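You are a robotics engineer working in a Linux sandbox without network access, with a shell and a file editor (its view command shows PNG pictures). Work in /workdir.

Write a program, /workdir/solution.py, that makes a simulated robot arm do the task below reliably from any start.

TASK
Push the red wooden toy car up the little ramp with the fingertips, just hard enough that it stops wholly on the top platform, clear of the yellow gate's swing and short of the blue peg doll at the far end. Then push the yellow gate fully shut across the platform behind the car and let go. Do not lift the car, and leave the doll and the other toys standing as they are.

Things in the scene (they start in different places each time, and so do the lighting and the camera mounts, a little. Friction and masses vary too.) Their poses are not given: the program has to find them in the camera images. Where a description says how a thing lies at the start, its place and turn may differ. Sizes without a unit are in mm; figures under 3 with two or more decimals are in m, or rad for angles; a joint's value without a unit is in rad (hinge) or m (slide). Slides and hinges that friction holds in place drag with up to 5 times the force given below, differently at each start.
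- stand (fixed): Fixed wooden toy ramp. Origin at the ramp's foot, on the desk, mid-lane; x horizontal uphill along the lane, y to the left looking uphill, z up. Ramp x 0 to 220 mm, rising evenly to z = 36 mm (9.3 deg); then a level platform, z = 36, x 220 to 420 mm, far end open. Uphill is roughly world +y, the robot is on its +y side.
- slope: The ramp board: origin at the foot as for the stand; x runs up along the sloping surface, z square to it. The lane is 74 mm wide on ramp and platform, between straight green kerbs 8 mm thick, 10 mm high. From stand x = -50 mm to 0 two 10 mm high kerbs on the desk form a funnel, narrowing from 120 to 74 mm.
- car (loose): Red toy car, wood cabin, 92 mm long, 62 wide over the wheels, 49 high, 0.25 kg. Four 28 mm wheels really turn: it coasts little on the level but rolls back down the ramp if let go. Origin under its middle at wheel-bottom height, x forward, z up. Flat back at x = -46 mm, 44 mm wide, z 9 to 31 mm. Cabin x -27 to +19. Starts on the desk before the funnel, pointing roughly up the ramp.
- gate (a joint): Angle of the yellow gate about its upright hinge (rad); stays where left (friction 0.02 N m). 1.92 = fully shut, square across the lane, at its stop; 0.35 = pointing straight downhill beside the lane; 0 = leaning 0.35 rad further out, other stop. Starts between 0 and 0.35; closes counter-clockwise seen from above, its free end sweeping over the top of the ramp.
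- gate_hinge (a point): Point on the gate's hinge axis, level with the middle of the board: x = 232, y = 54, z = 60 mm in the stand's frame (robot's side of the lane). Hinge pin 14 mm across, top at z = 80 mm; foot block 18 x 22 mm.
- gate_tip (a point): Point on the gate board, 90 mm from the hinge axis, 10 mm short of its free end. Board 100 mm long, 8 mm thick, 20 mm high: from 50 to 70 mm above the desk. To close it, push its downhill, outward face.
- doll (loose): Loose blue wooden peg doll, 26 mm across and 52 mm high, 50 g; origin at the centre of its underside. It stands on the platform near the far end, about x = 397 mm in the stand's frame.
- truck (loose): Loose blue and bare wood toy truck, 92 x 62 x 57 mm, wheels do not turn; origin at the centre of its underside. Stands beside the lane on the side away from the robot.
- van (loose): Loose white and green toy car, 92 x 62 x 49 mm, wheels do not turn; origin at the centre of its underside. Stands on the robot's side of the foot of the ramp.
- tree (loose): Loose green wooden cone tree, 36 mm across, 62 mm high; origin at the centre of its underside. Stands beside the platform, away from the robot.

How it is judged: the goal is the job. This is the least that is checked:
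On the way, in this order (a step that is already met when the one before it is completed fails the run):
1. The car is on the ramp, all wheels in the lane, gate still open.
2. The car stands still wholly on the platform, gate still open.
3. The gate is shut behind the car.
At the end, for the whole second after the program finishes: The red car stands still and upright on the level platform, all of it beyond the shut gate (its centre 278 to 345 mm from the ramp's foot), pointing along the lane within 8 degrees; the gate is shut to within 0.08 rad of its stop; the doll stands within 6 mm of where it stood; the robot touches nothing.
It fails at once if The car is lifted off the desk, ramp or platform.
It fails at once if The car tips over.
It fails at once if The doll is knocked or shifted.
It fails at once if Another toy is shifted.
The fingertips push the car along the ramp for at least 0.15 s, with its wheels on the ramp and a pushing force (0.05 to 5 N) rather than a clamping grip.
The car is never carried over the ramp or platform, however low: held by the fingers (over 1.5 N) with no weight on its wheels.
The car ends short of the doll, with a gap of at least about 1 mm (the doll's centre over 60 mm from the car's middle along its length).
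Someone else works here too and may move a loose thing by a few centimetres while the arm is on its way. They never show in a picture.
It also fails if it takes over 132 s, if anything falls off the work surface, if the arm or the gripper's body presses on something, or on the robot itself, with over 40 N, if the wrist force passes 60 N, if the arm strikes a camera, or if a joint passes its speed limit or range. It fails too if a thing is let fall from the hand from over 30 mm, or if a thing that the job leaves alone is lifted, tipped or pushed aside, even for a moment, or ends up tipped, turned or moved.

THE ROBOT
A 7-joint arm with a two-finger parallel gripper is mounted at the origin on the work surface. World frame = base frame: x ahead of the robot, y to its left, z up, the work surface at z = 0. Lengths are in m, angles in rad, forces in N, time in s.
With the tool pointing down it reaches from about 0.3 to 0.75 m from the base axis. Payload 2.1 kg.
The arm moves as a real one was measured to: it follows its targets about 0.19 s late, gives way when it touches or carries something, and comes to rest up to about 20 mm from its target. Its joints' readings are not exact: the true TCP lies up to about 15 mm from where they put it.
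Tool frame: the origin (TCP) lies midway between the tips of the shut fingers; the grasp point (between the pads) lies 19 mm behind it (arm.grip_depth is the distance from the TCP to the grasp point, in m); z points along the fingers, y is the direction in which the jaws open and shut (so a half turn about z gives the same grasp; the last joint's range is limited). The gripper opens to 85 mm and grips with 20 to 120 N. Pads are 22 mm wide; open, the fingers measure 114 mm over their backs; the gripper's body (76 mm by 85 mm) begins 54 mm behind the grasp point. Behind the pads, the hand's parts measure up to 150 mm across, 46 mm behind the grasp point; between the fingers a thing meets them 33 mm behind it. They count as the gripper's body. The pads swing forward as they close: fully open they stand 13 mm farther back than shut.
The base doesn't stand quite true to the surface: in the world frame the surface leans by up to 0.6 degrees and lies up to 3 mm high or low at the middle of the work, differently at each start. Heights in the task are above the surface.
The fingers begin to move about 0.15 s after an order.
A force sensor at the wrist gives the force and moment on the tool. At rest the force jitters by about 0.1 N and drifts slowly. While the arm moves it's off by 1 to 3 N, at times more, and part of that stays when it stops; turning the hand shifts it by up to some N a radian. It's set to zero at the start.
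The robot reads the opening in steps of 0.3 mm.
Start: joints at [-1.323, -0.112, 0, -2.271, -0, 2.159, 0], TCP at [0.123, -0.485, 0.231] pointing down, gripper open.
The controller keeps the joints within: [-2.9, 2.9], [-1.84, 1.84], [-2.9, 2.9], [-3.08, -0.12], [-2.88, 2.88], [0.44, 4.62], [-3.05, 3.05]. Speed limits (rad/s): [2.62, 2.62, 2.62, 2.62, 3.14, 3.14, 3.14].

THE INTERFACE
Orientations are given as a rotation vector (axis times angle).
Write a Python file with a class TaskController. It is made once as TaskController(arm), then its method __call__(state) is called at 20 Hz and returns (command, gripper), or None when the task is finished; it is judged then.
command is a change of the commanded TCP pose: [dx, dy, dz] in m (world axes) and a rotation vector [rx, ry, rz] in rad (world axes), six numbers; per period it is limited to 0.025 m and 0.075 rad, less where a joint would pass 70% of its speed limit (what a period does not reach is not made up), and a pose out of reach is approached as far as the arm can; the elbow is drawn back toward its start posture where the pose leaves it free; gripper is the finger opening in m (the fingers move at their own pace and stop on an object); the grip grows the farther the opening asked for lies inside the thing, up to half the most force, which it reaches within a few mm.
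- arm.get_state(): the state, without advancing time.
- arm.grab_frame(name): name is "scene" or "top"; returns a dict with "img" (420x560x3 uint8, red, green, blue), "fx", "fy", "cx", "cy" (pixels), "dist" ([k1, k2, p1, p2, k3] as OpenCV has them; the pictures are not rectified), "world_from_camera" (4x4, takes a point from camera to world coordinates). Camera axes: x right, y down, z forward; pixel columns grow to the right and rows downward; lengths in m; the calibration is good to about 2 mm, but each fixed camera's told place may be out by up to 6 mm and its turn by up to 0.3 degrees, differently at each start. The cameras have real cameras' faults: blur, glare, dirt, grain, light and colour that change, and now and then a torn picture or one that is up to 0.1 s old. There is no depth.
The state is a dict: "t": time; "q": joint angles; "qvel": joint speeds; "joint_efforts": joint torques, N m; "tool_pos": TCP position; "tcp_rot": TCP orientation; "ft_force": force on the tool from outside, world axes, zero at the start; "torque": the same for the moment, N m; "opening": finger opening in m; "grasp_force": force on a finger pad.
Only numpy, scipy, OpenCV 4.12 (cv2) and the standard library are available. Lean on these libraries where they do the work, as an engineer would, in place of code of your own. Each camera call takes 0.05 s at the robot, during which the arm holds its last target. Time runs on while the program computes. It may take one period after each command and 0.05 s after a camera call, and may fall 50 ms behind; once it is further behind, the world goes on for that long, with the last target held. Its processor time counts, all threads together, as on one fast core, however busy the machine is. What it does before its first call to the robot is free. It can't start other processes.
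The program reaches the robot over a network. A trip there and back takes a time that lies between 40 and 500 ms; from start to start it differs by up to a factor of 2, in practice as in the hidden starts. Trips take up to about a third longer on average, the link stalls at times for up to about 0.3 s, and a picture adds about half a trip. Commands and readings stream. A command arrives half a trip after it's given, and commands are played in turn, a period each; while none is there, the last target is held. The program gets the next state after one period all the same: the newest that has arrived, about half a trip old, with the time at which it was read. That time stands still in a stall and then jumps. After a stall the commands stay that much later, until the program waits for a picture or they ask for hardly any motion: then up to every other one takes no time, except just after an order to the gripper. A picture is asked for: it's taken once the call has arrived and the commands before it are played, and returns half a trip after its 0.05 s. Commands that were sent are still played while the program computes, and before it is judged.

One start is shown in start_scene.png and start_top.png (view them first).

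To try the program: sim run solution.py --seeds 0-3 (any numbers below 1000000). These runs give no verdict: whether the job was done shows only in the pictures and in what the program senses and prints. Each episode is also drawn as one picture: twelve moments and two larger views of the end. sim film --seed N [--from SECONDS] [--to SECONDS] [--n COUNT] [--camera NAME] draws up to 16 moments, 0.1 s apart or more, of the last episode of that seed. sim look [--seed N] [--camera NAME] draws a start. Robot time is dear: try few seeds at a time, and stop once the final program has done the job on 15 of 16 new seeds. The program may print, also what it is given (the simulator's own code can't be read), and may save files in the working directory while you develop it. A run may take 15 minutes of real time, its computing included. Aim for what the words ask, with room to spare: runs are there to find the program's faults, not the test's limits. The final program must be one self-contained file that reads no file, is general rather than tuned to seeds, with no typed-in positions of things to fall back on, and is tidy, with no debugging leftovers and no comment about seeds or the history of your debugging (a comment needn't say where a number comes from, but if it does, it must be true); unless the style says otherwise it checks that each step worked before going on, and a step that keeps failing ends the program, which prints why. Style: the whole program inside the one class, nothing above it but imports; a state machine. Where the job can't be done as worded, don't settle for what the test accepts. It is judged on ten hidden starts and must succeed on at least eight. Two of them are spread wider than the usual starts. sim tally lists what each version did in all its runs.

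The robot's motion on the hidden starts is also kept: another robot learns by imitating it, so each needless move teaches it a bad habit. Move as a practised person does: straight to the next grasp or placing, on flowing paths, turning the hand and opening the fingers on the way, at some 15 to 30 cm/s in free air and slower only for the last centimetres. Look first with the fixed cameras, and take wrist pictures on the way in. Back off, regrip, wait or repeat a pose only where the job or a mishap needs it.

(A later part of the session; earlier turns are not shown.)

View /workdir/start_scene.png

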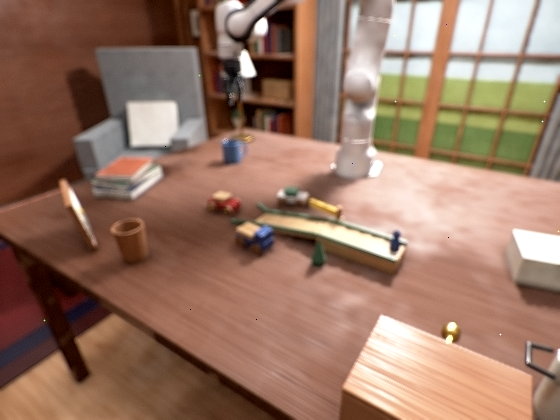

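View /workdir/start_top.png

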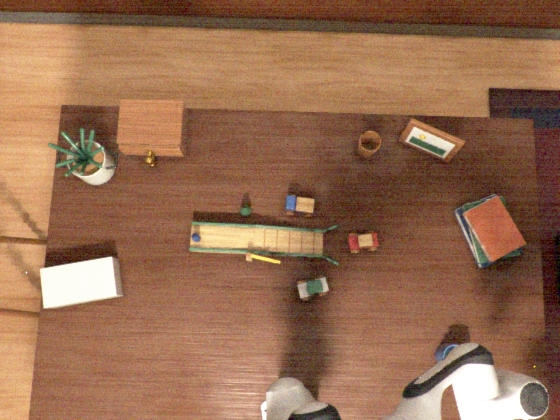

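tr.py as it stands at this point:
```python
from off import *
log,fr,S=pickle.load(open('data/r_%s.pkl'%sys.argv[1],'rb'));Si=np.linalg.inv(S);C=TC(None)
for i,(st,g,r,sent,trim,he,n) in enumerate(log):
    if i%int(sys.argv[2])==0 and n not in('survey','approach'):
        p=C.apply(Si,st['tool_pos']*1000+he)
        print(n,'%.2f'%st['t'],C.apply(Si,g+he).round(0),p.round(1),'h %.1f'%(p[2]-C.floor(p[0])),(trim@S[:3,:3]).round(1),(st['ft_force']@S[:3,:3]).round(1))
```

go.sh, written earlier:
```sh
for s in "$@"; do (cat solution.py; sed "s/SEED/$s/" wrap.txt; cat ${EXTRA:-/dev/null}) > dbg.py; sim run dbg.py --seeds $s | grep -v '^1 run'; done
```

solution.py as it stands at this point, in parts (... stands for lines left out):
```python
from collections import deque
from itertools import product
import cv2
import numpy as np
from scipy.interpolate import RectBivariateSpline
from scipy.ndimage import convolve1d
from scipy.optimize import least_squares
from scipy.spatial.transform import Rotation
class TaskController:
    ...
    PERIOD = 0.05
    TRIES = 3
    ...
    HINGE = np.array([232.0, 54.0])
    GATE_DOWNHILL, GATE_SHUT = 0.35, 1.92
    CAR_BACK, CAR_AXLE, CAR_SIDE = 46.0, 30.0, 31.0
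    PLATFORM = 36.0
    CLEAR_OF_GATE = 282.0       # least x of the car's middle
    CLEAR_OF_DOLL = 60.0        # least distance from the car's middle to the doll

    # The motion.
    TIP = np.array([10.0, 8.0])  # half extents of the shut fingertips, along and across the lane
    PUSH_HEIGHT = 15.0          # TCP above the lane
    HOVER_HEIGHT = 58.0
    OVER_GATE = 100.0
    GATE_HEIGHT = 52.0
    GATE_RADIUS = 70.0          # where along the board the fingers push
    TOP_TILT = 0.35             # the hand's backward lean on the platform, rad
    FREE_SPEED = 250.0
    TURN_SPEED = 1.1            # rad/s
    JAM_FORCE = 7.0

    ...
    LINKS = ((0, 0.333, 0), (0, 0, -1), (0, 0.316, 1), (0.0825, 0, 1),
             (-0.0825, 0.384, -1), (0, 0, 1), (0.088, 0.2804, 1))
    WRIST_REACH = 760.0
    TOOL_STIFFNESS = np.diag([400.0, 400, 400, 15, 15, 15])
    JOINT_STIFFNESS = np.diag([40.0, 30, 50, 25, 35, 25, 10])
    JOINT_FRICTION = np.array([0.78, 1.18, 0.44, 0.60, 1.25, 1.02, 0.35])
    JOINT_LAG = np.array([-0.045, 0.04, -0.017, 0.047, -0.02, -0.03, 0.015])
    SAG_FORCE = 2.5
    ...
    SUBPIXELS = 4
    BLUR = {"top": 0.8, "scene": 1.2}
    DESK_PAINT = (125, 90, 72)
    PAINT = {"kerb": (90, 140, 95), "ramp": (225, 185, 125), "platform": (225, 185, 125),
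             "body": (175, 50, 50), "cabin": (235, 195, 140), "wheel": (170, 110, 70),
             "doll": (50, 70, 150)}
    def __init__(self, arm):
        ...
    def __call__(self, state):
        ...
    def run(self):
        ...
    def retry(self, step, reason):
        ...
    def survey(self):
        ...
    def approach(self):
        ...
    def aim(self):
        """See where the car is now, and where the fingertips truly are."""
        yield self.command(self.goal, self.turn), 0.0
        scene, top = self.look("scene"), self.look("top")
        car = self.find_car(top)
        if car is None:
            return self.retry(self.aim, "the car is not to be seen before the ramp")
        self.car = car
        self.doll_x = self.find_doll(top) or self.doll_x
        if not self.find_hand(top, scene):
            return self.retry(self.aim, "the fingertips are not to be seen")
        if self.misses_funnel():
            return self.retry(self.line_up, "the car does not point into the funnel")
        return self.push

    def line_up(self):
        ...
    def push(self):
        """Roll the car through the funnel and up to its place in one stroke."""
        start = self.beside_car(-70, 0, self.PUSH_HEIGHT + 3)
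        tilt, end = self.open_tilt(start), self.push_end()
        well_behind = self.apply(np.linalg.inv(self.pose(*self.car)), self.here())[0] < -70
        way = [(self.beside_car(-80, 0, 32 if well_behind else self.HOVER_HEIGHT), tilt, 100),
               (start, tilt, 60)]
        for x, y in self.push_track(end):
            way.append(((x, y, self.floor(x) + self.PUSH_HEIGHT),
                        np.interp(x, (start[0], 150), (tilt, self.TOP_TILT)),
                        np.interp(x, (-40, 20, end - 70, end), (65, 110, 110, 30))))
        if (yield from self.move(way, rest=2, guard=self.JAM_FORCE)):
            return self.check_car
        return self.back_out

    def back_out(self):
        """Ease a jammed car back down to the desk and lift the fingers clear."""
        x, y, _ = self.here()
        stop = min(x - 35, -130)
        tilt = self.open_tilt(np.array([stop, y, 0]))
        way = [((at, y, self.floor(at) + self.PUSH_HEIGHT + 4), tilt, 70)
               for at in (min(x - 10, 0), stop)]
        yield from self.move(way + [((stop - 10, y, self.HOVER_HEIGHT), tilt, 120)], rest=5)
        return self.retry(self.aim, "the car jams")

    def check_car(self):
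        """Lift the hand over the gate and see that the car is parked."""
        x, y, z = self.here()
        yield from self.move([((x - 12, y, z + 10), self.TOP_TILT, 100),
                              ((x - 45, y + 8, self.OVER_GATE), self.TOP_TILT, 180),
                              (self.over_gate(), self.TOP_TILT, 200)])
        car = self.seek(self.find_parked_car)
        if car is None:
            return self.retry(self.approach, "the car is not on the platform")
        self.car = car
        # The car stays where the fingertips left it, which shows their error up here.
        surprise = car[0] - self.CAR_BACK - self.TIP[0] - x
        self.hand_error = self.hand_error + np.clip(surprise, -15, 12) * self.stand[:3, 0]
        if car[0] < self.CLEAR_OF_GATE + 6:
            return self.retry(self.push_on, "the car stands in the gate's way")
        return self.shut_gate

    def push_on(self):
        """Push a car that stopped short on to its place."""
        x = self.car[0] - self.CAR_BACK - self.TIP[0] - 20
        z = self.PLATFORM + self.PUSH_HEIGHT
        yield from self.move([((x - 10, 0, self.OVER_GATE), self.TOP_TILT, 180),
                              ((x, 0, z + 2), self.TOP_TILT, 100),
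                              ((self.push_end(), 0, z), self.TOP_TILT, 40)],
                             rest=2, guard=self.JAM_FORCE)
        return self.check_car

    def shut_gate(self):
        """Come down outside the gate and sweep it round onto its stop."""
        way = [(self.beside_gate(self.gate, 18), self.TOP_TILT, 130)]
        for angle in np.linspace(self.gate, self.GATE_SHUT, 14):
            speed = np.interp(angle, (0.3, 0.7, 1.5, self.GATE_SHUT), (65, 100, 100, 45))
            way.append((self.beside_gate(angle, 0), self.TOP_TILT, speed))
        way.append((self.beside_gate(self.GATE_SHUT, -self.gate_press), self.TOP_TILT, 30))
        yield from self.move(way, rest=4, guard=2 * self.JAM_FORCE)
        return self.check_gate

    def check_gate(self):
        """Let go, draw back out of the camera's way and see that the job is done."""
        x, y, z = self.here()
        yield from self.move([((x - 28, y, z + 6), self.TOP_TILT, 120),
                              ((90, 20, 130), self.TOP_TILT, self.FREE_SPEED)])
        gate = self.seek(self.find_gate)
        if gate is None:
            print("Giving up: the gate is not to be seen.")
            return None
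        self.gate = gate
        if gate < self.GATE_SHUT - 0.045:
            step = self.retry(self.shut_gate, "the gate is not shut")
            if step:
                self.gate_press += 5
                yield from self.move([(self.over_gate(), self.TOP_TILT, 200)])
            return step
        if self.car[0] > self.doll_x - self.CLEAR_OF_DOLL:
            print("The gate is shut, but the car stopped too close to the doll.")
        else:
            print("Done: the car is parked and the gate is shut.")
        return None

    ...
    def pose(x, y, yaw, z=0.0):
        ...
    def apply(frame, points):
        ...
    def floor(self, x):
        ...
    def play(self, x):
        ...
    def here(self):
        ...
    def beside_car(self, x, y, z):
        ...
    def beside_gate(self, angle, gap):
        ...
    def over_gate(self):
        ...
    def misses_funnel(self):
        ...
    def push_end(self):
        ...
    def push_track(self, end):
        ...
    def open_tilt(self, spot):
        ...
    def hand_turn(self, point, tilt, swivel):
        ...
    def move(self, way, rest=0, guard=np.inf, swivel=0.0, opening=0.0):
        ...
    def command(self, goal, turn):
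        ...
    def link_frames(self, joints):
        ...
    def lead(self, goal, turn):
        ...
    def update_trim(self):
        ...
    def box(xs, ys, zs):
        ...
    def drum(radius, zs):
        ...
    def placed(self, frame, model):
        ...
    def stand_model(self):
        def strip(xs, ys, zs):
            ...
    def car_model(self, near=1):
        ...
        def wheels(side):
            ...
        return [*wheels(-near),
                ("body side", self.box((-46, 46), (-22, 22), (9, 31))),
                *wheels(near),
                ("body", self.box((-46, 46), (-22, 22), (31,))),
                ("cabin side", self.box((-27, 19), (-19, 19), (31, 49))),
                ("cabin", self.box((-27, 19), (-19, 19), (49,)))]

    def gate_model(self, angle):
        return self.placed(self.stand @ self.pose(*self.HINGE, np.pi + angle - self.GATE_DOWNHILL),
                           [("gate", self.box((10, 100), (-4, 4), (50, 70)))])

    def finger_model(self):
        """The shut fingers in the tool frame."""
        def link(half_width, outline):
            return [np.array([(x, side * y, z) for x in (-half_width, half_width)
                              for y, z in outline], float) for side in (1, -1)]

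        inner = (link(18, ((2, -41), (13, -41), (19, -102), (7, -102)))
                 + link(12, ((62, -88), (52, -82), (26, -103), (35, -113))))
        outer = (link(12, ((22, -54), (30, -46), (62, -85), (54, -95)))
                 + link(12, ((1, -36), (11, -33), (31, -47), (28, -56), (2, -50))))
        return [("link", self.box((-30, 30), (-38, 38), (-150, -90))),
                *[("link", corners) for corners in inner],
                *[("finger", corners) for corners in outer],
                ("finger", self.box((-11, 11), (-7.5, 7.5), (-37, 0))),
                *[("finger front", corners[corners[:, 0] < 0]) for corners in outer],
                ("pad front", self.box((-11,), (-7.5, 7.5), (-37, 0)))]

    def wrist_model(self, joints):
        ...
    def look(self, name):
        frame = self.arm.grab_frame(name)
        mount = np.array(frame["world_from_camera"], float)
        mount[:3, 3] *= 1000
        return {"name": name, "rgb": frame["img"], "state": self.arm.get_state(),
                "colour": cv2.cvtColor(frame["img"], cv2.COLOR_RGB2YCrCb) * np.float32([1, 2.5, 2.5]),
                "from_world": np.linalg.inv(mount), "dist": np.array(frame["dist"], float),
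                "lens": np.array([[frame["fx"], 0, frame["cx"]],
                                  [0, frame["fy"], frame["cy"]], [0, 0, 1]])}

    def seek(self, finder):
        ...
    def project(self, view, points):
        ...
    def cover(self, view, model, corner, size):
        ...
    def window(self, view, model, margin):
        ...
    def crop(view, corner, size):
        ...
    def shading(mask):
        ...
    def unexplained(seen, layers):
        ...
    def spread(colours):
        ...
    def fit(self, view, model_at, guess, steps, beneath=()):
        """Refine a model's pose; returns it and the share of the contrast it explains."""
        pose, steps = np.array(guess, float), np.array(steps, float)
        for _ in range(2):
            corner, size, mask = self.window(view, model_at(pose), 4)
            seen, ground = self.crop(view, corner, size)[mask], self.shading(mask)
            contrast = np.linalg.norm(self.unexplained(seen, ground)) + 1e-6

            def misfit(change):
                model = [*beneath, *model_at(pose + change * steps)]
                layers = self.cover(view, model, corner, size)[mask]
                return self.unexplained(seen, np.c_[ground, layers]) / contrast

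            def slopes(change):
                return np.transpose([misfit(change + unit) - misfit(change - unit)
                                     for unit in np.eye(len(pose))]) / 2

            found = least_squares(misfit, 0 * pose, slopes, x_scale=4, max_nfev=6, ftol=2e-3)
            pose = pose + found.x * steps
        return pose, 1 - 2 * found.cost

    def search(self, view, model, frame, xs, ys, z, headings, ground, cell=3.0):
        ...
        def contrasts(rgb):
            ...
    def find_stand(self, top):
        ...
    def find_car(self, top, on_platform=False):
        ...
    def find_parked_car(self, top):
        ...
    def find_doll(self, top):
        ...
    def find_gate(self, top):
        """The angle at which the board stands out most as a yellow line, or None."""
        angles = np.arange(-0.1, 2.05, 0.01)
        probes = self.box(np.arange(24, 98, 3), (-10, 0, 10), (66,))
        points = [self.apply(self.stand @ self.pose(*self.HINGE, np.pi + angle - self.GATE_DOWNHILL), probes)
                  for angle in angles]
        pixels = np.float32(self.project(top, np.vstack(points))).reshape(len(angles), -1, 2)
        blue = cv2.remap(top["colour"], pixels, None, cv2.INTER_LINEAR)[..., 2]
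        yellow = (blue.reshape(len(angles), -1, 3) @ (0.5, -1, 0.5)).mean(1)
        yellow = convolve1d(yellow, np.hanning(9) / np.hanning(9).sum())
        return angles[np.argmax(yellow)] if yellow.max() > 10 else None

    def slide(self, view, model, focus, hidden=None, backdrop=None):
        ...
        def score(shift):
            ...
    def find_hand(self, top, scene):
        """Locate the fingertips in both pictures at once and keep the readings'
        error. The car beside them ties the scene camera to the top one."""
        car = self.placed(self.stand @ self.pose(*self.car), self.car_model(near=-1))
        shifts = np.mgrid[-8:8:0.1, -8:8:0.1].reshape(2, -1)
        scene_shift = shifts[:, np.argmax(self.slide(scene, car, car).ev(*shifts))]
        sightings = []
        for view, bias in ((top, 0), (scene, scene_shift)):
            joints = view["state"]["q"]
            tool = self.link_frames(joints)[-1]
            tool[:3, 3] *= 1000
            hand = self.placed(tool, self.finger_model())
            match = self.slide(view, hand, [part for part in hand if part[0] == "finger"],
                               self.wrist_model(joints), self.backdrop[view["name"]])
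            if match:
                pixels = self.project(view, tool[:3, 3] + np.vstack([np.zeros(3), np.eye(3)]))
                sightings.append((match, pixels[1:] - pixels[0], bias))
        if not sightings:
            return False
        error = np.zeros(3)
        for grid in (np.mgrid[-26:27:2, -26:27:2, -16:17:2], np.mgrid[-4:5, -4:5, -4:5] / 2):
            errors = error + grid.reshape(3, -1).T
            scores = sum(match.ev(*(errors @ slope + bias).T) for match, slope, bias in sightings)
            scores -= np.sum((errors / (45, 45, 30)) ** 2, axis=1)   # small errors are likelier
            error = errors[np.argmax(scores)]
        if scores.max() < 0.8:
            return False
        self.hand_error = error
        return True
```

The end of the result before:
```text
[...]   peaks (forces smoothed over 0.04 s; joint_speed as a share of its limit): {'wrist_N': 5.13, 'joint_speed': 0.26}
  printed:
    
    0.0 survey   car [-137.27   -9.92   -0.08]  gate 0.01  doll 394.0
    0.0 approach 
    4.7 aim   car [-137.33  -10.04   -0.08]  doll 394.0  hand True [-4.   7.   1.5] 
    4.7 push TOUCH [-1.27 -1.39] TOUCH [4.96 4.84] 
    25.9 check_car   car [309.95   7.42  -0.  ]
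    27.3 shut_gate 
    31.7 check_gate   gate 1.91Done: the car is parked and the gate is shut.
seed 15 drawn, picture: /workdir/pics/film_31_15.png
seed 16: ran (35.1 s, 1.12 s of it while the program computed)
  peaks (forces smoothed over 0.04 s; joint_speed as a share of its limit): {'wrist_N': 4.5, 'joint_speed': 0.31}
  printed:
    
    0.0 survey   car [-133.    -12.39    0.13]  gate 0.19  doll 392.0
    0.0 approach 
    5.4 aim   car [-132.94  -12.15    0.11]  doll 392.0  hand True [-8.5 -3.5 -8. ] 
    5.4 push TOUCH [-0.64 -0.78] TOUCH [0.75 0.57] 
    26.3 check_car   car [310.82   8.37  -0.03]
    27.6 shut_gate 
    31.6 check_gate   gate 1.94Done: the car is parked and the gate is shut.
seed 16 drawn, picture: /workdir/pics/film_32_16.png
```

```bash
cd /workdir; python3 - <<'E'
s=open('solution.py').read()
def rep(a,b):
    global s
    assert a in s,a
    s=s.replace(a,b)
rep("    PUSH_HEIGHT = 15.0          # TCP above the lane\n","")
rep("GATE_HEIGHT = 52.0","GATE_HEIGHT = 55.0")
rep("self.beside_car(-70, 0, self.PUSH_HEIGHT + 3)","self.beside_car(-70, 0, self.push_height(self.car[0]) + 3)")
rep("self.floor(x) + self.PUSH_HEIGHT","self.push_height(x)")
rep("self.floor(at) + self.PUSH_HEIGHT + 4","self.push_height(at) + 3")
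rep("self.PLATFORM + self.PUSH_HEIGHT","self.push_height(self.push_end())")
rep("    def play(",'''    def push_height(self, x):
        """The TCP's height while pushing. The readings' error changes along the
        lane, mostly downwards, so the fingers keep more clearance higher up."""
        return self.floor(x) + np.interp(x, (-200, 220), (15, 20))

    def play(''')
open('solution.py','w').write(s)
E
mk(){ cat > $1 <<E
    moved=False
    def misses_funnel(s):
        s.nm=getattr(s,'nm',0)+1
        return False if s.nm in $5 else Base.misses_funnel(s)
    def push_end(s):
        s.ne=getattr(s,'ne',0)+1
        return Base.push_end(s)-($4 if s.ne==1 else 0)
    def push(s):
        if s.moved: return (yield from Base.push(s))
        s.moved=True; s.gate_press-=$4*.7
        S,c=s.stand,s.car.copy(); D=s.pose(c[0],$2,$3)@s.pose(-c[0],0,0)
        s.stand=S@D; s.car=np.r_[s.apply(np.linalg.inv(D),(c[0],c[1],0))[:2],c[2]-$3]
        yield from Base.line_up(s)
        s.stand,s.car=S,c
        return s.approach
E
}
mk a.txt 42 0.1 30 "()"; mk b.txt -40 -0.12 0 "()"; mk c.txt 38 0.0 0 "(2,)"
EXTRA=a.txt bash go.sh 0; EXTRA=b.txt bash go.sh 5;  EXTRA=c.txt bash go.sh 14
```

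```text
seed 0: ran (59.42 s, 1.35 s of it while the program computed)
  peaks (forces smoothed over 0.04 s; joint_speed as a share of its limit): {'wrist_N': 1.6, 'joint_speed': 0.27}
  printed:
    
    0.0 survey   car [-120.58   12.84    0.09]  gate 0.03  doll 396.0
    0.0 approach 
    4.5 aim   car [-120.69   13.08    0.09]  doll 396.0  hand True [-4.5  3.5 -5.5] 
    4.5 push 
    11.3 approach 
    13.7 aim   car [-125.82   41.1     0.07]  doll 396.0  hand True [-4.  2. -5.] Trying again: the car does not point into the funnel.
    
    13.7 line_up 
    20.8 approach 
    23.0 aim   car [-129.03    1.02   -0.01]  doll 396.0  hand True [-4.5  2.5 -6. ] 
    23.1 push 
    31.7 check_car   car [280.18  -3.17   0.02]Trying again: the car stands in the gate's way.
    
    33.1 push_on 
    36.7 check_car   car [307.53  -3.79   0.01]
    38.2 shut_gate 
    42.4 check_gate   gate 1.8Trying again: the gate is not shut.
    
    45.2 shut_gate 
    46.9 check_gate   gate 1.82Trying again: the gate is not shut.
    
    49.9 shut_gate 
    51.4 check_gate   gate 1.83Trying again: the gate is not shut.
    
    54.4 shut_gate 
    55.9 check_gate   gate 1.88Done: the car is parked and the gate is shut.
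seed 0 drawn, picture: /workdir/pics/film_33_0.png
seed 5: ran (40.13 s, 1.76 s of it while the program computed)
  peaks (forces smoothed over 0.04 s; joint_speed as a share of its limit): {'wrist_N': 4.78, 'joint_speed': 0.31}
  printed:
    
    0.0 survey   car [-170.77   -2.87   -0.19]  gate 0.15  doll 390.0
    0.0 approach 
    4.7 aim   car [-170.72   -2.75   -0.19]  doll 392.0  hand True [-8.   6.  -3.5] 
    4.8 push 
    11.1 approach 
    13.2 aim   car [-173.05  -39.17   -0.15]  doll 392.0  hand True [-9.   7.5 -3. ] Trying again: the car does not point into the funnel.
    
    13.2 line_up 
    20.1 approach 
    22.2 aim   car [-173.5    -6.71   -0.06]  doll 392.0  hand True [-7.  5. -5.] 
    22.3 push 
    31.5 check_car   car [306.26  -2.91   0.01]
    32.9 shut_gate 
    36.8 check_gate   gate 1.91Done: the car is parked and the gate is shut.
seed 5 drawn, picture: /workdir/pics/film_34_5.png
seed 14: ran (42.87 s, 1.46 s of it while the program computed)
  peaks (forces smoothed over 0.04 s; joint_speed as a share of its limit): {'wrist_N': 28.32, 'joint_speed': 0.29}
  printed:
    
    0.0 survey   car [-132.1     4.54    0.06]  gate 0.29  doll 394.0
    0.0 approach 
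    4.9 aim   car [-131.93    4.63    0.06]  doll 394.0  hand True [-3.   9.5 -2. ] 
    4.9 push 
    12.0 approach 
    14.2 aim   car [-130.34   39.09   -0.05]  doll 394.0  hand True [-2.   9.5 -3.5] 
    14.3 push 
    22.0 back_out Trying again: the car jams.
    
    26.1 aim   car [-48.94   8.94  -0.03]  doll 394.0  hand True [-2.5  9.  -3.5] 
    26.1 push 
    34.0 check_car   car [309.71   8.83  -0.  ]
    35.2 shut_gate 
    39.1 check_gate   gate 1.93Done: the car is parked and the gate is shut.
seed 14 drawn, picture: /workdir/pics/film_35_14.png
```

```bash
cd /workdir; python3 tr.py 14 3 | awk '$2>16.5 && $2<24'; sim film --seed 14 --from 17 --to 24.5 --n 16 --camera scene
```

View /workdir/pics/film_34_5.png

```text
push 16.59 [-219.   18.   45.] [-226.2    1.3   53.4] h 53.4 [ 4.2  3.6 -1.1] [ 0.1 -0.1 -0. ]
push 16.72 [-215.   31.   38.] [-226.2    1.3   53.4] h 53.4 [ 4.3  3.7 -1. ] [-0.  -0.  -0.1]
push 16.93 [-210.   40.   31.] [-226.2    1.3   53.4] h 53.4 [ 4.4  3.7 -0.8] [-0.1 -0.1  0.1]
push 17.05 [-204.   42.   24.] [-225.9    1.1   53.6] h 53.6 [ 4.4  3.7 -0.8] [ 0.1  0.1 -0.1]
push 17.19 [-197.   42.   19.] [-225.1    1.2   53.5] h 53.5 [ 4.3  3.8 -0.7] [ 0.  -0.4  0.5]
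push 17.38 [-189.   41.   16.] [-218.7   12.6   45.9] h 45.9 [ 4.   4.  -0.6] [ 0.6 -0.4 -0.1]
push 17.55 [-179.   41.   15.] [-212.9   27.    36.8] h 36.8 [ 3.6  4.3 -0.3] [ 0.2  0.  -0.3]
push 17.68 [-169.   40.   15.] [-209.4   36.7   31.1] h 31.1 [3.4 4.6 0. ] [ 0.  -0.1 -0.1]
push 17.82 [-160.   40.   15.] [-205.6   44.1   25.6] h 25.6 [3.5 4.3 0. ] [ 0.2  0.8 -0.1]
push 17.93 [-150.   40.   16.] [-202.1   45.3   21.7] h 21.7 [3.6 3.7 0.1] [-0.2  0.6  0.1]
push 18.15 [-140.   40.   16.] [-188.9   43.    14.1] h 14.1 [3.6 3.3 0.2] [ 0.1 -0.4 -0.5]
push 18.25 [-130.   38.   16.] [-183.    42.3   12.8] h 12.8 [3.6 3.2 0.6] [ 0.4  0.1 -0.5]
push 18.40 [-121.   37.   16.] [-174.4   42.    13.1] h 13.1 [3.6 3.1 0.9] [-0.3 -0.3 -0.6]
push 18.57 [-111.   35.   16.] [-164.2   42.3   14.2] h 14.2 [3.6 3.  1. ] [ 0.3  0.2 -0.4]
push 18.74 [-102.   32.   16.] [-153.7   42.4   14.6] h 14.6 [3.6 2.8 1. ] [-0.1 -0.   0.2]
push 18.89 [-93.  29.  16.] [-149.1   40.1   15. ] h 15.0 [3.6 2.7 1. ] [-4.7 -1.2 -0.7]
push 19.04 [-83.  27.  16.] [-144.1   39.1   16.4] h 16.4 [3.6 3.1 0.8] [-2.6 -0.5 -0.7]
push 19.19 [-74.  24.  16.] [-129.2   39.9   16.2] h 16.2 [3.6 2.9 0.6] [-0.7  0.7 -0.4]
push 19.33 [-65.  21.  17.] [-116.4   39.    15.4] h 15.4 [3.5 2.4 0.7] [-0.1  0.2 -0.5]
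push 19.45 [-55.  18.  17.] [-108.1   37.2   15.5] h 15.5 [3.4 1.9 0.9] [-0.1 -0.1  0.2]
push 19.65 [-46.  14.  17.] [-97.1  33.8  16.1] h 16.1 [3.3 1.5 0.9] [-0.9  0.3 -0.7]
push 19.80 [-37.  11.  17.] [-89.8  31.   15.7] h 15.7 [3.2 1.2 1. ] [-1.9 -0.6 -0.7]
push 19.95 [-26.   8.  17.] [-83.9  26.   16. ] h 16.0 [3.3 1.5 1.1] [-3.9 -0.9  0.4]
push 20.07 [-14.   5.  17.] [-79.8  22.   16.9] h 16.9 [3.5 2.3 1. ] [-3.5 -1.5  1.1]
push 20.23 [-1.  3. 18.] [-68.7  17.   19.1] h 19.1 [3.8 3.2 0.5] [-2.5 -1.9  0.2]
push 20.31 [14.  1. 20.] [-61.9  15.5  19. ] h 19.0 [4.  3.7 0.1] [-1.5 -1.1  1. ]
push 20.52 [30. -0. 23.] [-45.   12.8  19.1] h 19.1 [ 4.1  3.9 -0.2] [-0.8 -0.   0.6]
push 20.65 [46. -1. 26.] [-37.1  10.7  18.9] h 18.9 [ 3.9  3.5 -0.4] [-1.5 -0.6  0.5]
push 20.82 [63. -1. 28.] [-24.9   8.6  18.2] h 18.2 [ 3.8  3.  -0.4] [-0.5 -0.1  0.2]
push 20.98 [79. -1. 31.] [-15.3   8.   17.7] h 17.7 [ 3.6  2.4 -0.2] [-1.2 -0.2 -0.4]
push 21.06 [95. -1. 34.] [-9.5  7.4 17.6] h 17.6 [ 3.5  1.8 -0. ] [-1.3  0.   0.3]
push 21.29 [111.  -0.  37.] [12.6  5.3 18.7] h 16.6 [3.4 1.4 0.1] [-1.1  0.8 -0.4]
push 21.39 [128.  -0.  40.] [23.1  4.7 19.9] h 16.1 [3.4 1.  0.4] [-1.7  0.7 -0.4]
push 21.54 [144.   0.  43.] [39.1  3.7 22.7] h 16.3 [3.3 0.7 0.5] [-1.6  0.8 -0.9]
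push 21.68 [160.   0.  46.] [51.   3.2 24.7] h 16.3 [3.3 0.5 0.7] [-4.4  0.7 -0.9]
push 21.83 [176.   0.  48.] [64.7  3.2 27.4] h 16.8 [3.3 0.1 0.7] [-1.9  0.6 -1.6]
back_out 22.02 [84.  2. 31.] [84.6  2.1 30.8] h 17.0 [ 3.3 -0.1  0.7] [-9.   2.5 -1.8]
back_out 22.15 [82.  2. 30.] [90.   2.2 32.9] h 18.2 [ 3.3 -0.1  0.7] [-12.3   2.7  -2.6]
back_out 22.26 [74.  2. 29.] [92.6  2.2 34. ] h 18.9 [ 3.3 -0.1  0.7] [-15.    3.   -2.3]
back_out 22.45 [64.  2. 28.] [98.3  2.5 36.6] h 20.5 [ 3.3 -0.1  0.7] [-22.4   4.4  -3.4]
back_out 22.64 [53.  2. 27.] [102.3   1.8  37.4] h 20.7 [ 3.3 -0.1  0.7] [-7.1  0.6 -2.2]
back_out 22.78 [43.  2. 26.] [134.5  -3.5  42.7] h 20.7 [ 3.3 -0.1  0.7] [-25.8  -0.8  -1.4]
back_out 22.95 [32.  2. 24.] [136.7 -11.3  46. ] h 23.6 [ 3.3 -0.1  0.7] [ 1.1 -2.1 -0.5]
back_out 23.10 [22.  2. 23.] [110.7  -0.9  38. ] h 19.9 [ 3.3 -0.1  0.7] [ 2.  -0.  -0.1]
back_out 23.24 [12.  2. 22.] [77.6  2.  32.2] h 19.5 [ 3.3 -0.1  0.6] [-1.1  0.3 -1. ]
back_out 23.39 [ 1.  2. 21.] [61.   1.6 28.9] h 18.9 [ 3.3 -0.   0.3] [-1.   0.2  0.2]
back_out 23.55 [-9.  2. 20.] [52.8  0.4 27.2] h 18.5 [3.3 0.2 0.3] [-0.4 -1.  -0. ]
back_out 23.70 [-20.   2.  20.] [44.1  0.1 26.2] h 19.0 [3.3 0.5 0.3] [-0.1 -0.6 -0.8]
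back_out 23.82 [-30.   2.  20.] [35.1  0.1 25.3] h 19.6 [3.3 0.8 0.3] [ 0.4 -0.3  0. ]
back_out 23.98 [-41.   2.  20.] [23.2  0.3 23.8] h 20.0 [3.3 1.  0.3] [-0.2  0.  -0.4]
picture: /workdir/pics/part_0_14.png
```

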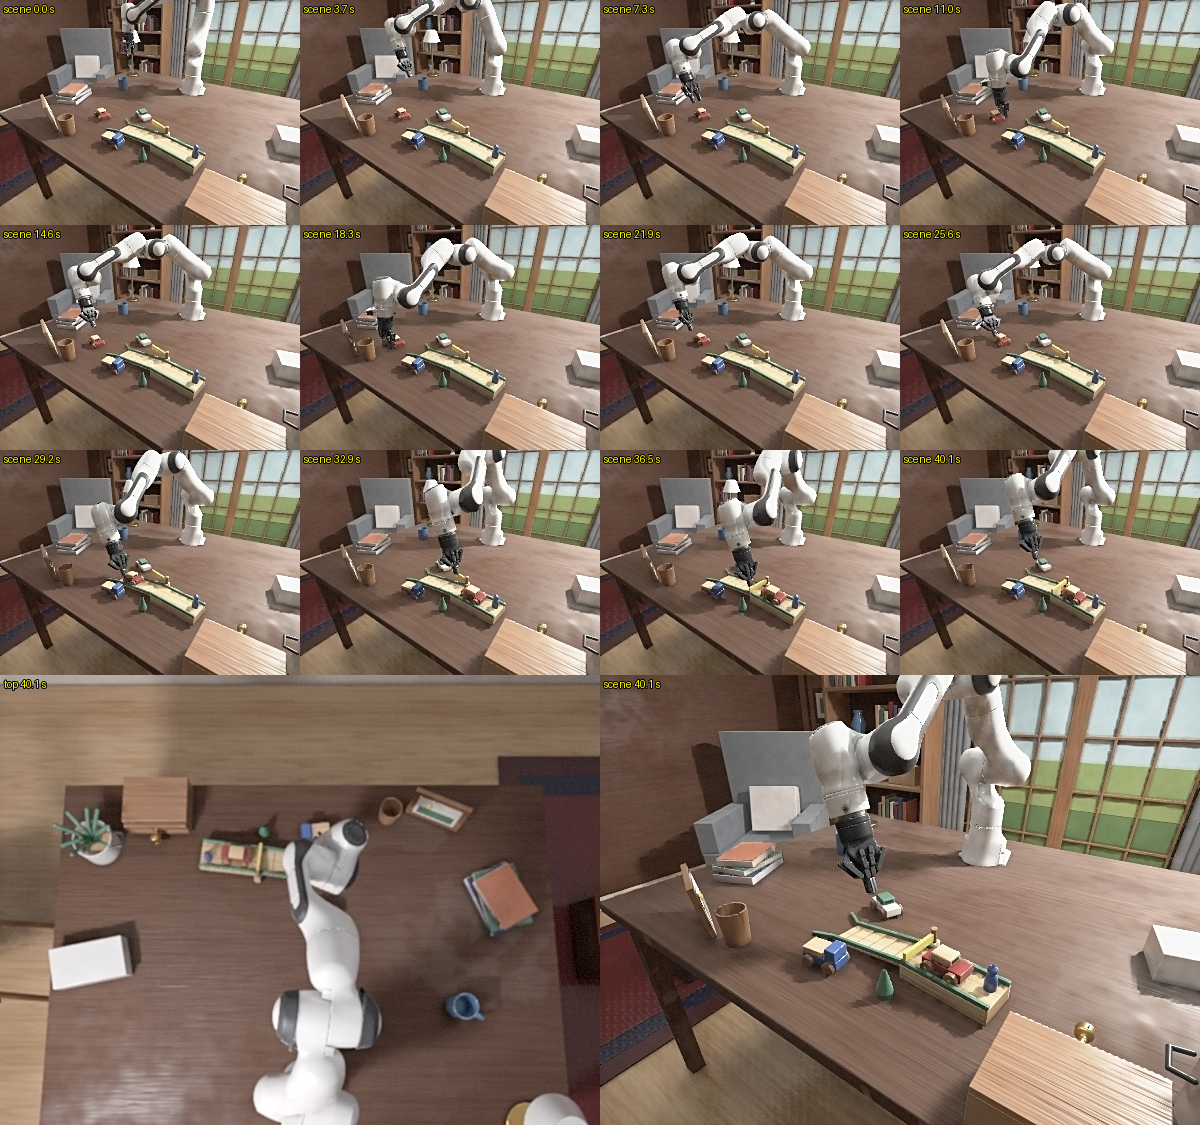

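```bash
cd /workdir; python3 - <<'E'
s=open('solution.py').read()
def rep(a,b):
    global s
    assert a in s,a
    s=s.replace(a,b)
rep('''        car = self.find_car(top)
        if car is None:
            return self.retry(self.aim, "the car is not to be seen before the ramp")
        self.car = car
''','''        car, gate = self.find_car(top), self.find_gate(top)
        if car is None or gate is None:
            return self.retry(self.aim, "the car or the gate is not to be seen")
        self.car, self.gate = car, gate
''')
rep('''print("Done: the car is parked and the gate is shut.")''','''print(f"Done: the car is parked {self.car[0]:.0f} mm from the ramp's foot "
                  f"and the gate is shut at {gate:.2f} rad.")''')
i=s.index("    def gate_model");j=s.index("    def finger_model");s=s[:i]+s[j:]
rep('''        points = [self.apply(self.stand @ self.pose(*self.HINGE, np.pi + angle - self.GATE_DOWNHILL), probes)
                  for angle in angles]''','''        points = [self.apply(self.stand @ self.pose(*self.HINGE, bearing), probes)
                  for bearing in np.pi + angles - self.GATE_DOWNHILL]''')
rep('''        return {"name": name, "rgb": frame["img"], "state": self.arm.get_state(),
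                "colour": cv2.cvtColor(frame["img"], cv2.COLOR_RGB2YCrCb) * np.float32([1, 2.5, 2.5]),
''','''        colour = cv2.cvtColor(frame["img"], cv2.COLOR_RGB2YCrCb) * np.float32([1, 2.5, 2.5])
        return {"name": name, "rgb": frame["img"], "colour": colour, "state": self.arm.get_state(),
''')
rep('''        """Refine a model's pose; returns it and the share of the contrast it explains."""''','''        """Refine the pose of a model that lies over a fixed one beneath;
        returns the pose and the share of the picture's contrast that it explains."""''')
rep('''        shifts = np.mgrid[-8:8:0.1, -8:8:0.1].reshape(2, -1)
        scene_shift = shifts[:, np.argmax(self.slide(scene, car, car).ev(*shifts))]''','''        shifts = np.mgrid[-8:8:0.1, -8:8:0.1].reshape(2, -1)
        scene_shift = shifts[:, np.argmax(self.slide(scene, car, car).ev(*shifts))]''')
open('solution.py','w').write(s)
E
cat > d.txt <<'E'
    def survey(s):
        r=yield from Base.survey(s)
        s.car=s.car+(45,-15,0)
        for v in s.backdrop.values():
            m=np.zeros((420,560),np.uint8); cv2.circle(m,s.project(v,s.apply(s.stand,[(s.car[0]-45,s.car[1]+15,25)]))[0].astype(int),22,1,-1)
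            v['colour']=cv2.cvtColor(cv2.inpaint(v['rgb'],m,3,cv2.INPAINT_TELEA),cv2.COLOR_RGB2YCrCb)*np.float32([1,2.5,2.5])
        return r
E
EXTRA=d.txt bash go.sh 12 9; awk 'length>100' solution.py; grep -n dbg solution.py; sed -n 1,100p solution.py
```

```text
seed 12: ran (22.24 s, 0.85 s of it while the program computed)
  peaks (forces smoothed over 0.04 s; joint_speed as a share of its limit): {'wrist_N': 3.76, 'joint_speed': 0.3}
  printed:
    
    0.0 survey   car [-150.59   -6.51   -0.18]  gate 0.21  doll 398.0
    0.0 approach 
    4.5 aim   car [-149.73   -6.29   -0.18]  gate 0.22  doll 398.0  hand True [-5.  11.5 -8. ] 
    4.6 push 
    13.9 check_car   car [311.67  -2.25  -0.01]
    15.3 shut_gate 
    19.0 check_gate   gate 1.94Done: the car is parked 312 mm from the ramp's foot and the gate is shut at 1.94 rad.
seed 12 drawn, picture: /workdir/pics/film_36_12.png
seed 9: ran (23.07 s, 0.57 s of it while the program computed)
  peaks (forces smoothed over 0.04 s; joint_speed as a share of its limit): {'wrist_N': 4.52, 'joint_speed': 0.25}
  printed:
    
    0.0 survey   car [-127.07   12.63    0.17]  gate 0.18  doll 392.0
    0.0 approach 
    4.8 aim   car [-126.92   13.14    0.14]  gate 0.17  doll 392.0  hand True [ 0.  8. -1.] 
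    4.8 push 
    14.2 check_car   car [305.75  -3.06  -0.02]
    15.5 shut_gate 
    19.5 check_gate   gate 1.9Done: the car is parked 306 mm from the ramp's foot and the gate is shut at 1.90 rad.
seed 9 drawn, picture: /workdir/pics/film_37_9.png
        return x + self.CAR_AXLE < mouth + 2 and (aside > self.play(mouth) - 3 or abs(heading) > 0.33)
        return RectBivariateSpline(shifts, shifts, [[score((u, v)) for v in shifts] for u in shifts])
from collections import deque
from itertools import product

import cv2
import numpy as np
from scipy.interpolate import RectBivariateSpline
from scipy.ndimage import convolve1d
from scipy.optimize import least_squares
from scipy.spatial.transform import Rotation


class TaskController:
    """Pushes the toy car up the ramp with shut fingertips, then shuts the gate.

    States: survey -> approach -> aim -> push -> check_car -> shut_gate ->
    check_gate, with line_up, back_out and push_on for mishaps. Each is a
    generator that yields one command per period and returns the next state,
    or None at the end.

    Lengths are in mm and places in the stand's frame unless said otherwise.
    """

    PERIOD = 0.05
    TRIES = 3

    # The toys.
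    HINGE = np.array([232.0, 54.0])
    GATE_DOWNHILL, GATE_SHUT = 0.35, 1.92
    CAR_BACK, CAR_AXLE, CAR_SIDE = 46.0, 30.0, 31.0
    PLATFORM = 36.0
    CLEAR_OF_GATE = 282.0       # least x of the car's middle
    CLEAR_OF_DOLL = 60.0        # least distance from the car's middle to the doll

    # The motion.
    TIP = np.array([10.0, 8.0])  # half extents of the shut fingertips, along and across the lane
    HOVER_HEIGHT = 58.0
    OVER_GATE = 100.0
    GATE_HEIGHT = 55.0
    GATE_RADIUS = 70.0          # where along the board the fingers push
    TOP_TILT = 0.35             # the hand's backward lean on the platform, rad
    FREE_SPEED = 250.0
    TURN_SPEED = 1.1            # rad/s
    JAM_FORCE = 7.0

    # The arm: modified DH rows (a, d, alpha in quarter turns), in m, and a
    # model of its tracking error, fitted to recorded motion.
    LINKS = ((0, 0.333, 0), (0, 0, -1), (0, 0.316, 1), (0.0825, 0, 1),
             (-0.0825, 0.384, -1), (0, 0, 1), (0.088, 0.2804, 1))
    WRIST_REACH = 760.0
    TOOL_STIFFNESS = np.diag([400.0, 400, 400, 15, 15, 15])
    JOINT_STIFFNESS = np.diag([40.0, 30, 50, 25, 35, 25, 10])
    JOINT_FRICTION = np.array([0.78, 1.18, 0.44, 0.60, 1.25, 1.02, 0.35])
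    JOINT_LAG = np.array([-0.045, 0.04, -0.017, 0.047, -0.02, -0.03, 0.015])
    SAG_FORCE = 2.5

    # The pictures.
    SUBPIXELS = 4
    BLUR = {"top": 0.8, "scene": 1.2}
    DESK_PAINT = (125, 90, 72)
    PAINT = {"kerb": (90, 140, 95), "ramp": (225, 185, 125), "platform": (225, 185, 125),
             "body": (175, 50, 50), "cabin": (235, 195, 140), "wheel": (170, 110, 70),
             "doll": (50, 70, 150)}

    def __init__(self, arm):
        cv2.setNumThreads(1)
        self.arm = arm
        self.state = None
        self.tries = {}
        self.stand = np.eye(4)          # world from stand
        self.car = None                 # x, y, heading
        self.gate = None                # angle
        self.doll_x = None
        self.gate_press = 9.0           # how far past the gate's stop the fingers aim
        self.backdrop = {}              # each camera's view before the hand enters it
        self.hand_error = np.zeros(3)   # TCP as seen less TCP as read, world axes
        self.trail = deque(maxlen=30)   # recent (goal, trim)
        self.trim = np.zeros(3)
        self.rubbing = np.zeros(7)      # the way each joint last moved, -1 to 1
        self.goal = self.sent = self.turn = self.joints = None
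        self.machine = self.run()

    def __call__(self, state):
        self.state = state
        return next(self.machine, None)

    def run(self):
        self.goal = self.sent = 1000 * np.array(self.state["tool_pos"])
        self.turn = Rotation.from_rotvec(self.state["tcp_rot"])
        self.joints = np.array(self.state["q"])
        step = self.survey
        while step:
            step = yield from step()

    def retry(self, step, reason):
        """The state to go on with after a mishap; None if it keeps happening."""
        self.tries[reason] = self.tries.get(reason, 0) + 1
        if self.tries[reason] > self.TRIES:
            print(f"Giving up: {reason}.")
            return None
        print(f"Trying again: {reason}.")
```

```bash
cd /workdir; python3 - <<'E'
s=open('solution.py').read()
def rep(a,b):
    global s
    assert a in s,a
    s=s.replace(a,b)
rep('''        car = self.seek(self.find_parked_car)
        if car is None:
''','''        car = self.seek(self.find_parked_car)
        if car is None:     # the wrist may be hiding it
            yield from self.move([(self.OUT_OF_SIGHT_LINE, self.TOP_TILT, 200)])
            car = self.seek(self.find_parked_car)
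        if car is None:
''')
rep("((90, 20, 130), self.TOP_TILT","(self.OUT_OF_SIGHT_LINE, self.TOP_TILT")
rep("    FREE_SPEED = 250.0\n","    OUT_OF_SIGHT_LINE = (90.0, 20.0, 130.0)     # a TCP place that leaves the platform in view\n    FREE_SPEED = 250.0          # mm/s\n")
rep("    JAM_FORCE = 7.0\n","    JAM_FORCE = 7.0             # N\n")
rep('''        way = [(self.beside_gate(self.gate, 18), self.TOP_TILT, 130)]''','''        way = [(self.over_gate(), self.TOP_TILT, 200),
               (self.beside_gate(self.gate, 18), self.TOP_TILT, 130)]''')
rep('''            step = self.retry(self.shut_gate, "the gate is not shut")
            if step:
                self.gate_press += 5
                yield from self.move([(self.over_gate(), self.TOP_TILT, 200)])
            return step
''','''            self.gate_press += 6
            return self.retry(self.shut_gate, "the gate is not shut")
''')
rep('''        return x + self.CAR_AXLE < mouth + 2 and (aside''','''        outside = x + self.CAR_AXLE < mouth + 2
        return outside and (aside''')
rep('''        return RectBivariateSpline(shifts, shifts, [[score((u, v)) for v in shifts] for u in shifts])''','''        scores = [[score((u, v)) for v in shifts] for u in shifts]
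        return RectBivariateSpline(shifts, shifts, scores)''')
open('solution.py','w').write(s)
E
sim run solution.py --seeds 100-103
```

```text
seed 100: ran (21.42 s, 0.93 s of it while the program computed)
  peaks (forces smoothed over 0.04 s; joint_speed as a share of its limit): {'wrist_N': 4.08, 'joint_speed': 0.25}
  printed:
    Done: the car is parked 307 mm from the ramp's foot and the gate is shut at 1.94 rad.
seed 101: ran (22.87 s, 0.7 s of it while the program computed)
  peaks (forces smoothed over 0.04 s; joint_speed as a share of its limit): {'wrist_N': 4.1, 'joint_speed': 0.38}
  printed:
    Done: the car is parked 313 mm from the ramp's foot and the gate is shut at 1.93 rad.
seed 102: ran (21.15 s, 0.71 s of it while the program computed)
  peaks (forces smoothed over 0.04 s; joint_speed as a share of its limit): {'wrist_N': 3.07, 'joint_speed': 0.29}
  printed:
    Done: the car is parked 315 mm from the ramp's foot and the gate is shut at 1.93 rad.
seed 103: ran (22.44 s, 0.63 s of it while the program computed)
  peaks (forces smoothed over 0.04 s; joint_speed as a share of its limit): {'wrist_N': 4.96, 'joint_speed': 0.39}
  printed:
    Done: the car is parked 307 mm from the ramp's foot and the gate is shut at 1.91 rad.
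seed 100 drawn, picture: /workdir/pics/film_41_100.png
seed 101 drawn, picture: /workdir/pics/film_41_101.png
seed 102 drawn, picture: /workdir/pics/film_41_102.png
seed 103 drawn, picture: /workdir/pics/film_41_103.png
4 run
```

```bash
cd /workdir; sim run solution.py --seeds 104-109 | grep -v drawn; sim tally | tail -12
```

```text
seed 104: ran (22.83 s, 0.93 s of it while the program computed)
  peaks (forces smoothed over 0.04 s; joint_speed as a share of its limit): {'wrist_N': 2.48, 'joint_speed': 0.33}
  printed:
    Done: the car is parked 309 mm from the ramp's foot and the gate is shut at 1.95 rad.
seed 105: ran (21.52 s, 0.74 s of it while the program computed)
  peaks (forces smoothed over 0.04 s; joint_speed as a share of its limit): {'wrist_N': 3.69, 'joint_speed': 0.25}
  printed:
    Done: the car is parked 311 mm from the ramp's foot and the gate is shut at 1.94 rad.
seed 106: ran (22.14 s, 0.94 s of it while the program computed)
  peaks (forces smoothed over 0.04 s; joint_speed as a share of its limit): {'wrist_N': 4.22, 'joint_speed': 0.25}
  printed:
    Done: the car is parked 308 mm from the ramp's foot and the gate is shut at 1.92 rad.
seed 107: ran (23.29 s, 0.7 s of it while the program computed)
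  peaks (forces smoothed over 0.04 s; joint_speed as a share of its limit): {'wrist_N': 3.49, 'joint_speed': 0.43}
  printed:
    Done: the car is parked 303 mm from the ramp's foot and the gate is shut at 1.95 rad.
seed 108: ran (23.52 s, 0.84 s of it while the program computed)
  peaks (forces smoothed over 0.04 s; joint_speed as a share of its limit): {'wrist_N': 4.5, 'joint_speed': 0.25}
  printed:
    Done: the car is parked 308 mm from the ramp's foot and the gate is shut at 1.93 rad.
seed 109: ran (21.75 s, 0.64 s of it while the program computed)
  peaks (forces smoothed over 0.04 s; joint_speed as a share of its limit): {'wrist_N': 3.43, 'joint_speed': 0.37}
  printed:
    Done: the car is parked 315 mm from the ramp's foot and the gate is shut at 1.94 rad.
6 run
version 15, dbg.py: 1 runs, on seeds 14; peak wrist force 4 N, highest fall 0 mm, largest shift of a thing to be left alone 0 mm
version 16, dbg.py: 1 runs, on seeds 12; peak wrist force 5 N, highest fall 0 mm, largest shift of a thing to be left alone 0 mm
version 17, dbg.py: 1 runs, on seeds 6; peak wrist force 5 N, highest fall 0 mm, largest shift of a thing to be left alone 0 mm
version 18, dbg.py: 1 runs, on seeds 7; peak wrist force 6 N, highest fall 0 mm, largest shift of a thing to be left alone 0 mm
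version 19, dbg.py: 1 runs, on seeds 15; peak wrist force 5 N, highest fall 0 mm, largest shift of a thing to be left alone 0 mm
version 20, dbg.py: 1 runs, on seeds 16; peak wrist force 4 N, highest fall 0 mm, largest shift of a thing to be left alone 0 mm
version 21, dbg.py: 1 runs, on seeds 0; peak wrist force 2 N, highest fall 0 mm, largest shift of a thing to be left alone 0 mm
version 22, dbg.py: 1 runs, on seeds 5; peak wrist force 5 N, highest fall 0 mm, largest shift of a thing to be left alone 0 mm
version 23, dbg.py: 1 runs, on seeds 14; peak wrist force 28 N, highest fall 1 mm, largest shift of a thing to be left alone 0 mm
version 24, dbg.py: 1 runs, on seeds 12; peak wrist force 4 N, highest fall 0 mm, largest shift of a thing to be left alone 0 mm
version 25, dbg.py: 1 runs, on seeds 9; peak wrist force 4 N, highest fall 0 mm, largest shift of a thing to be left alone 0 mm
version 26, solution.py as it stands: 10 runs, on seeds 100-109; peak wrist force 5 N, highest fall 0 mm, largest shift of a thing to be left alone 0 mm
```

```bash
cd /workdir; sim run solution.py --seeds 110-115 | grep -v drawn; sim tally | tail -1; python3 - <<'E'
import cv2,glob,numpy as np
L=[]
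for s in range(100,116):
    im=cv2.imread(glob.glob(f'pics/film_*_{s}.png')[0])
    t=np.hstack([cv2.resize(im[820:990,130:370],None,fx=1.3,fy=1.3),im[810:1031,820:1160]])
    cv2.putText(t,str(s),(4,16),0,.55,(255,255,255),2);L.append(t)
L+=[0*L[0]]*2
cv2.imwrite('z.png',np.vstack([np.hstack(L[i:i+3]) for i in range(0,18,3)]))
E
```

View /workdir/z.png

```text
seed 110: ran (24.37 s, 0.77 s of it while the program computed)
  peaks (forces smoothed over 0.04 s; joint_speed as a share of its limit): {'wrist_N': 2.66, 'joint_speed': 0.27}
  printed:
    Done: the car is parked 308 mm from the ramp's foot and the gate is shut at 1.94 rad.
seed 111: ran (21.42 s, 0.84 s of it while the program computed)
  peaks (forces smoothed over 0.04 s; joint_speed as a share of its limit): {'wrist_N': 3.1, 'joint_speed': 0.28}
  printed:
    Done: the car is parked 313 mm from the ramp's foot and the gate is shut at 1.93 rad.
seed 112: ran (23.59 s, 0.68 s of it while the program computed)
  peaks (forces smoothed over 0.04 s; joint_speed as a share of its limit): {'wrist_N': 4.81, 'joint_speed': 0.3}
  printed:
    Done: the car is parked 305 mm from the ramp's foot and the gate is shut at 1.93 rad.
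seed 113: ran (22.84 s, 0.74 s of it while the program computed)
  peaks (forces smoothed over 0.04 s; joint_speed as a share of its limit): {'wrist_N': 3.26, 'joint_speed': 0.28}
  printed:
    Done: the car is parked 313 mm from the ramp's foot and the gate is shut at 1.92 rad.
seed 114: ran (23.44 s, 0.75 s of it while the program computed)
  peaks (forces smoothed over 0.04 s; joint_speed as a share of its limit): {'wrist_N': 3.33, 'joint_speed': 0.25}
  printed:
    Done: the car is parked 312 mm from the ramp's foot and the gate is shut at 1.93 rad.
seed 115: ran (22.42 s, 0.62 s of it while the program computed)
  peaks (forces smoothed over 0.04 s; joint_speed as a share of its limit): {'wrist_N': 3.61, 'joint_speed': 0.35}
  printed:
    Done: the car is parked 310 mm from the ramp's foot and the gate is shut at 1.93 rad.
6 run
version 26, solution.py as it stands: 16 runs, on seeds 100-115; peak wrist force 5 N, highest fall 0 mm, largest shift of a thing to be left alone 0 mm
```

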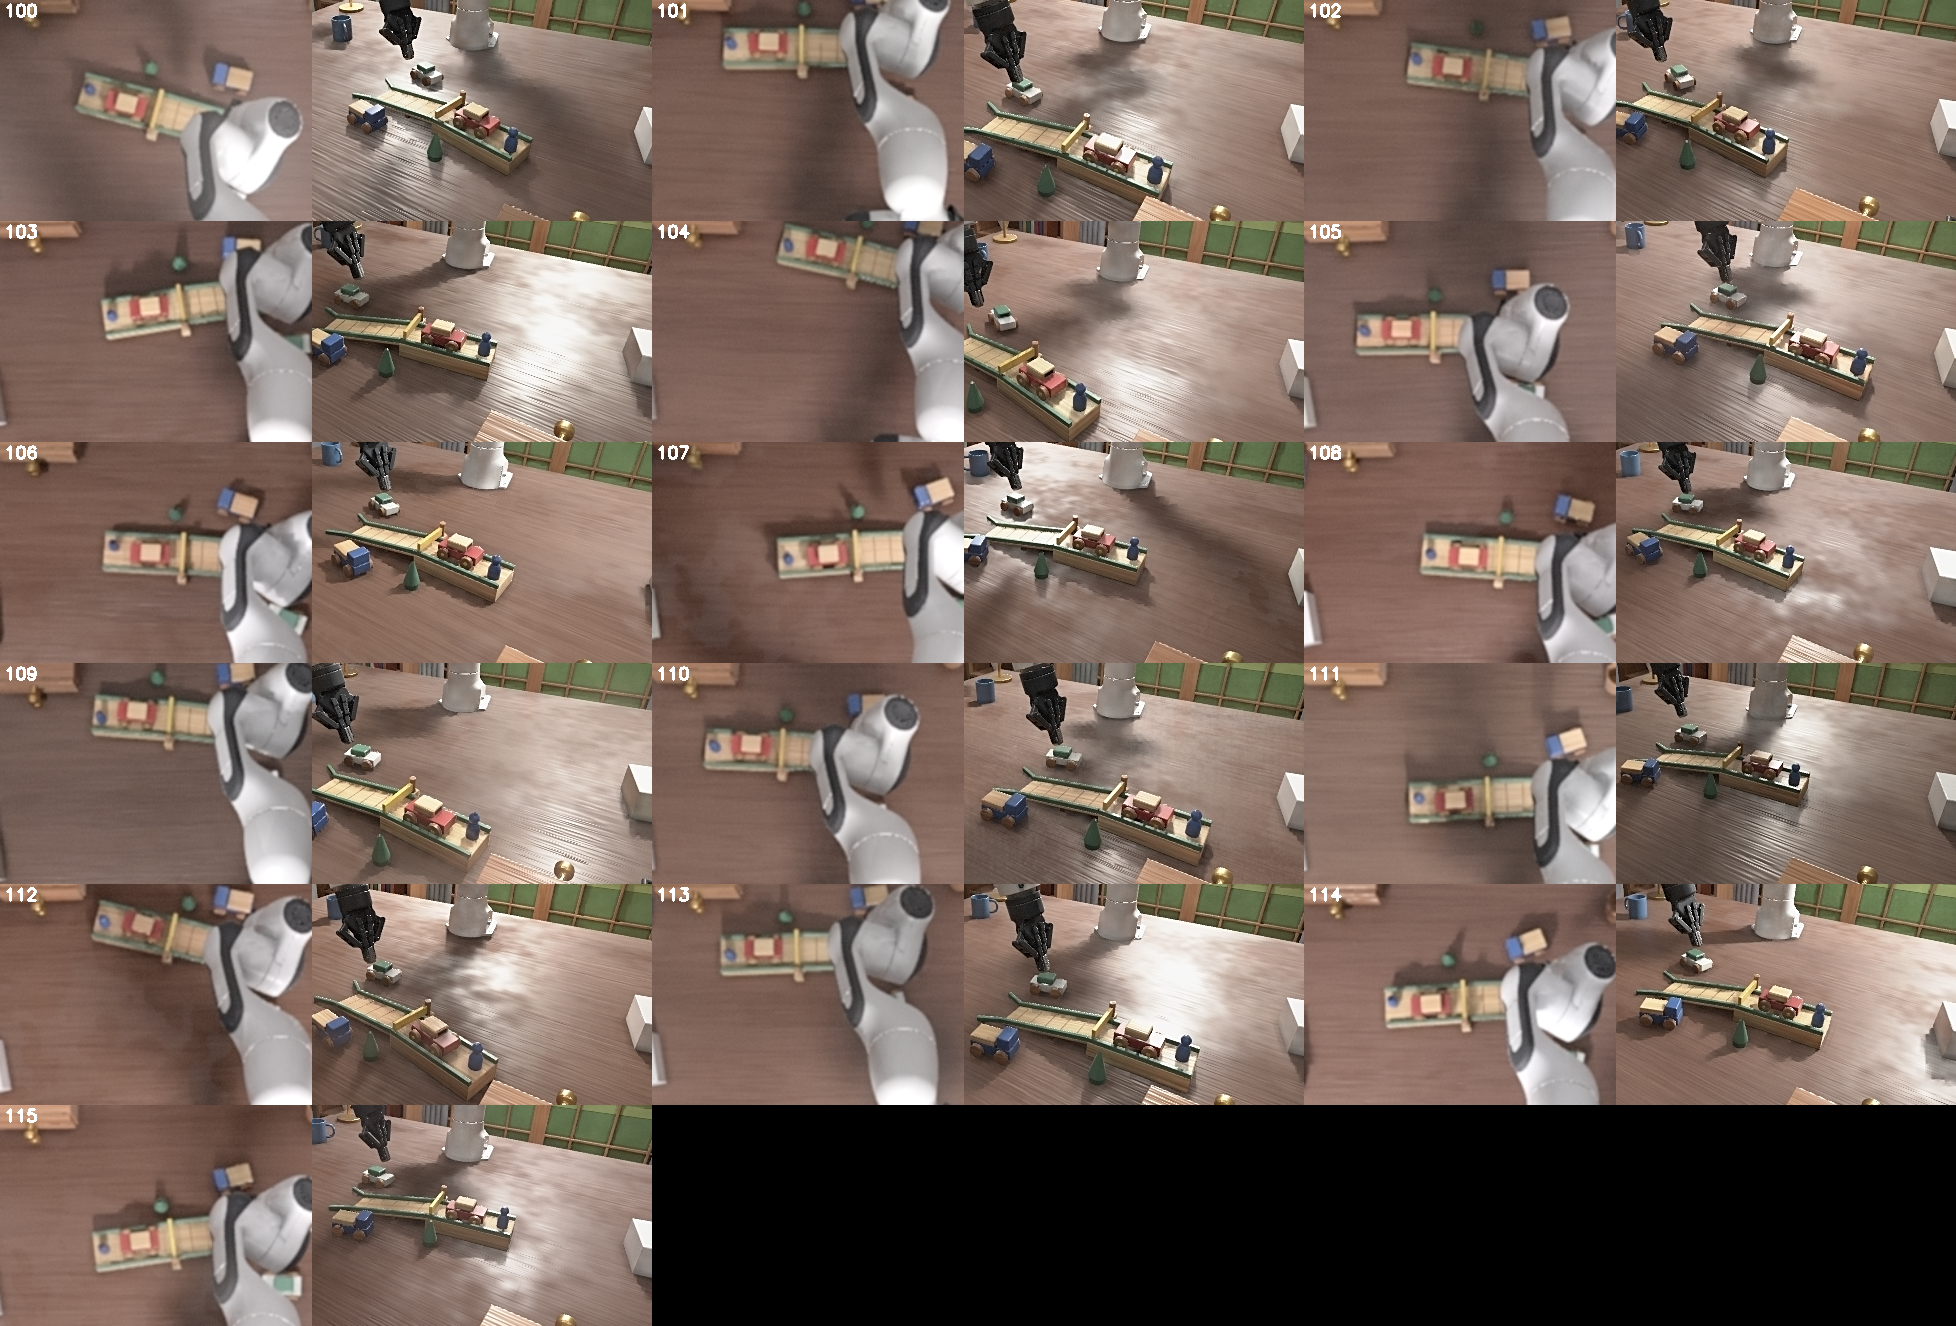

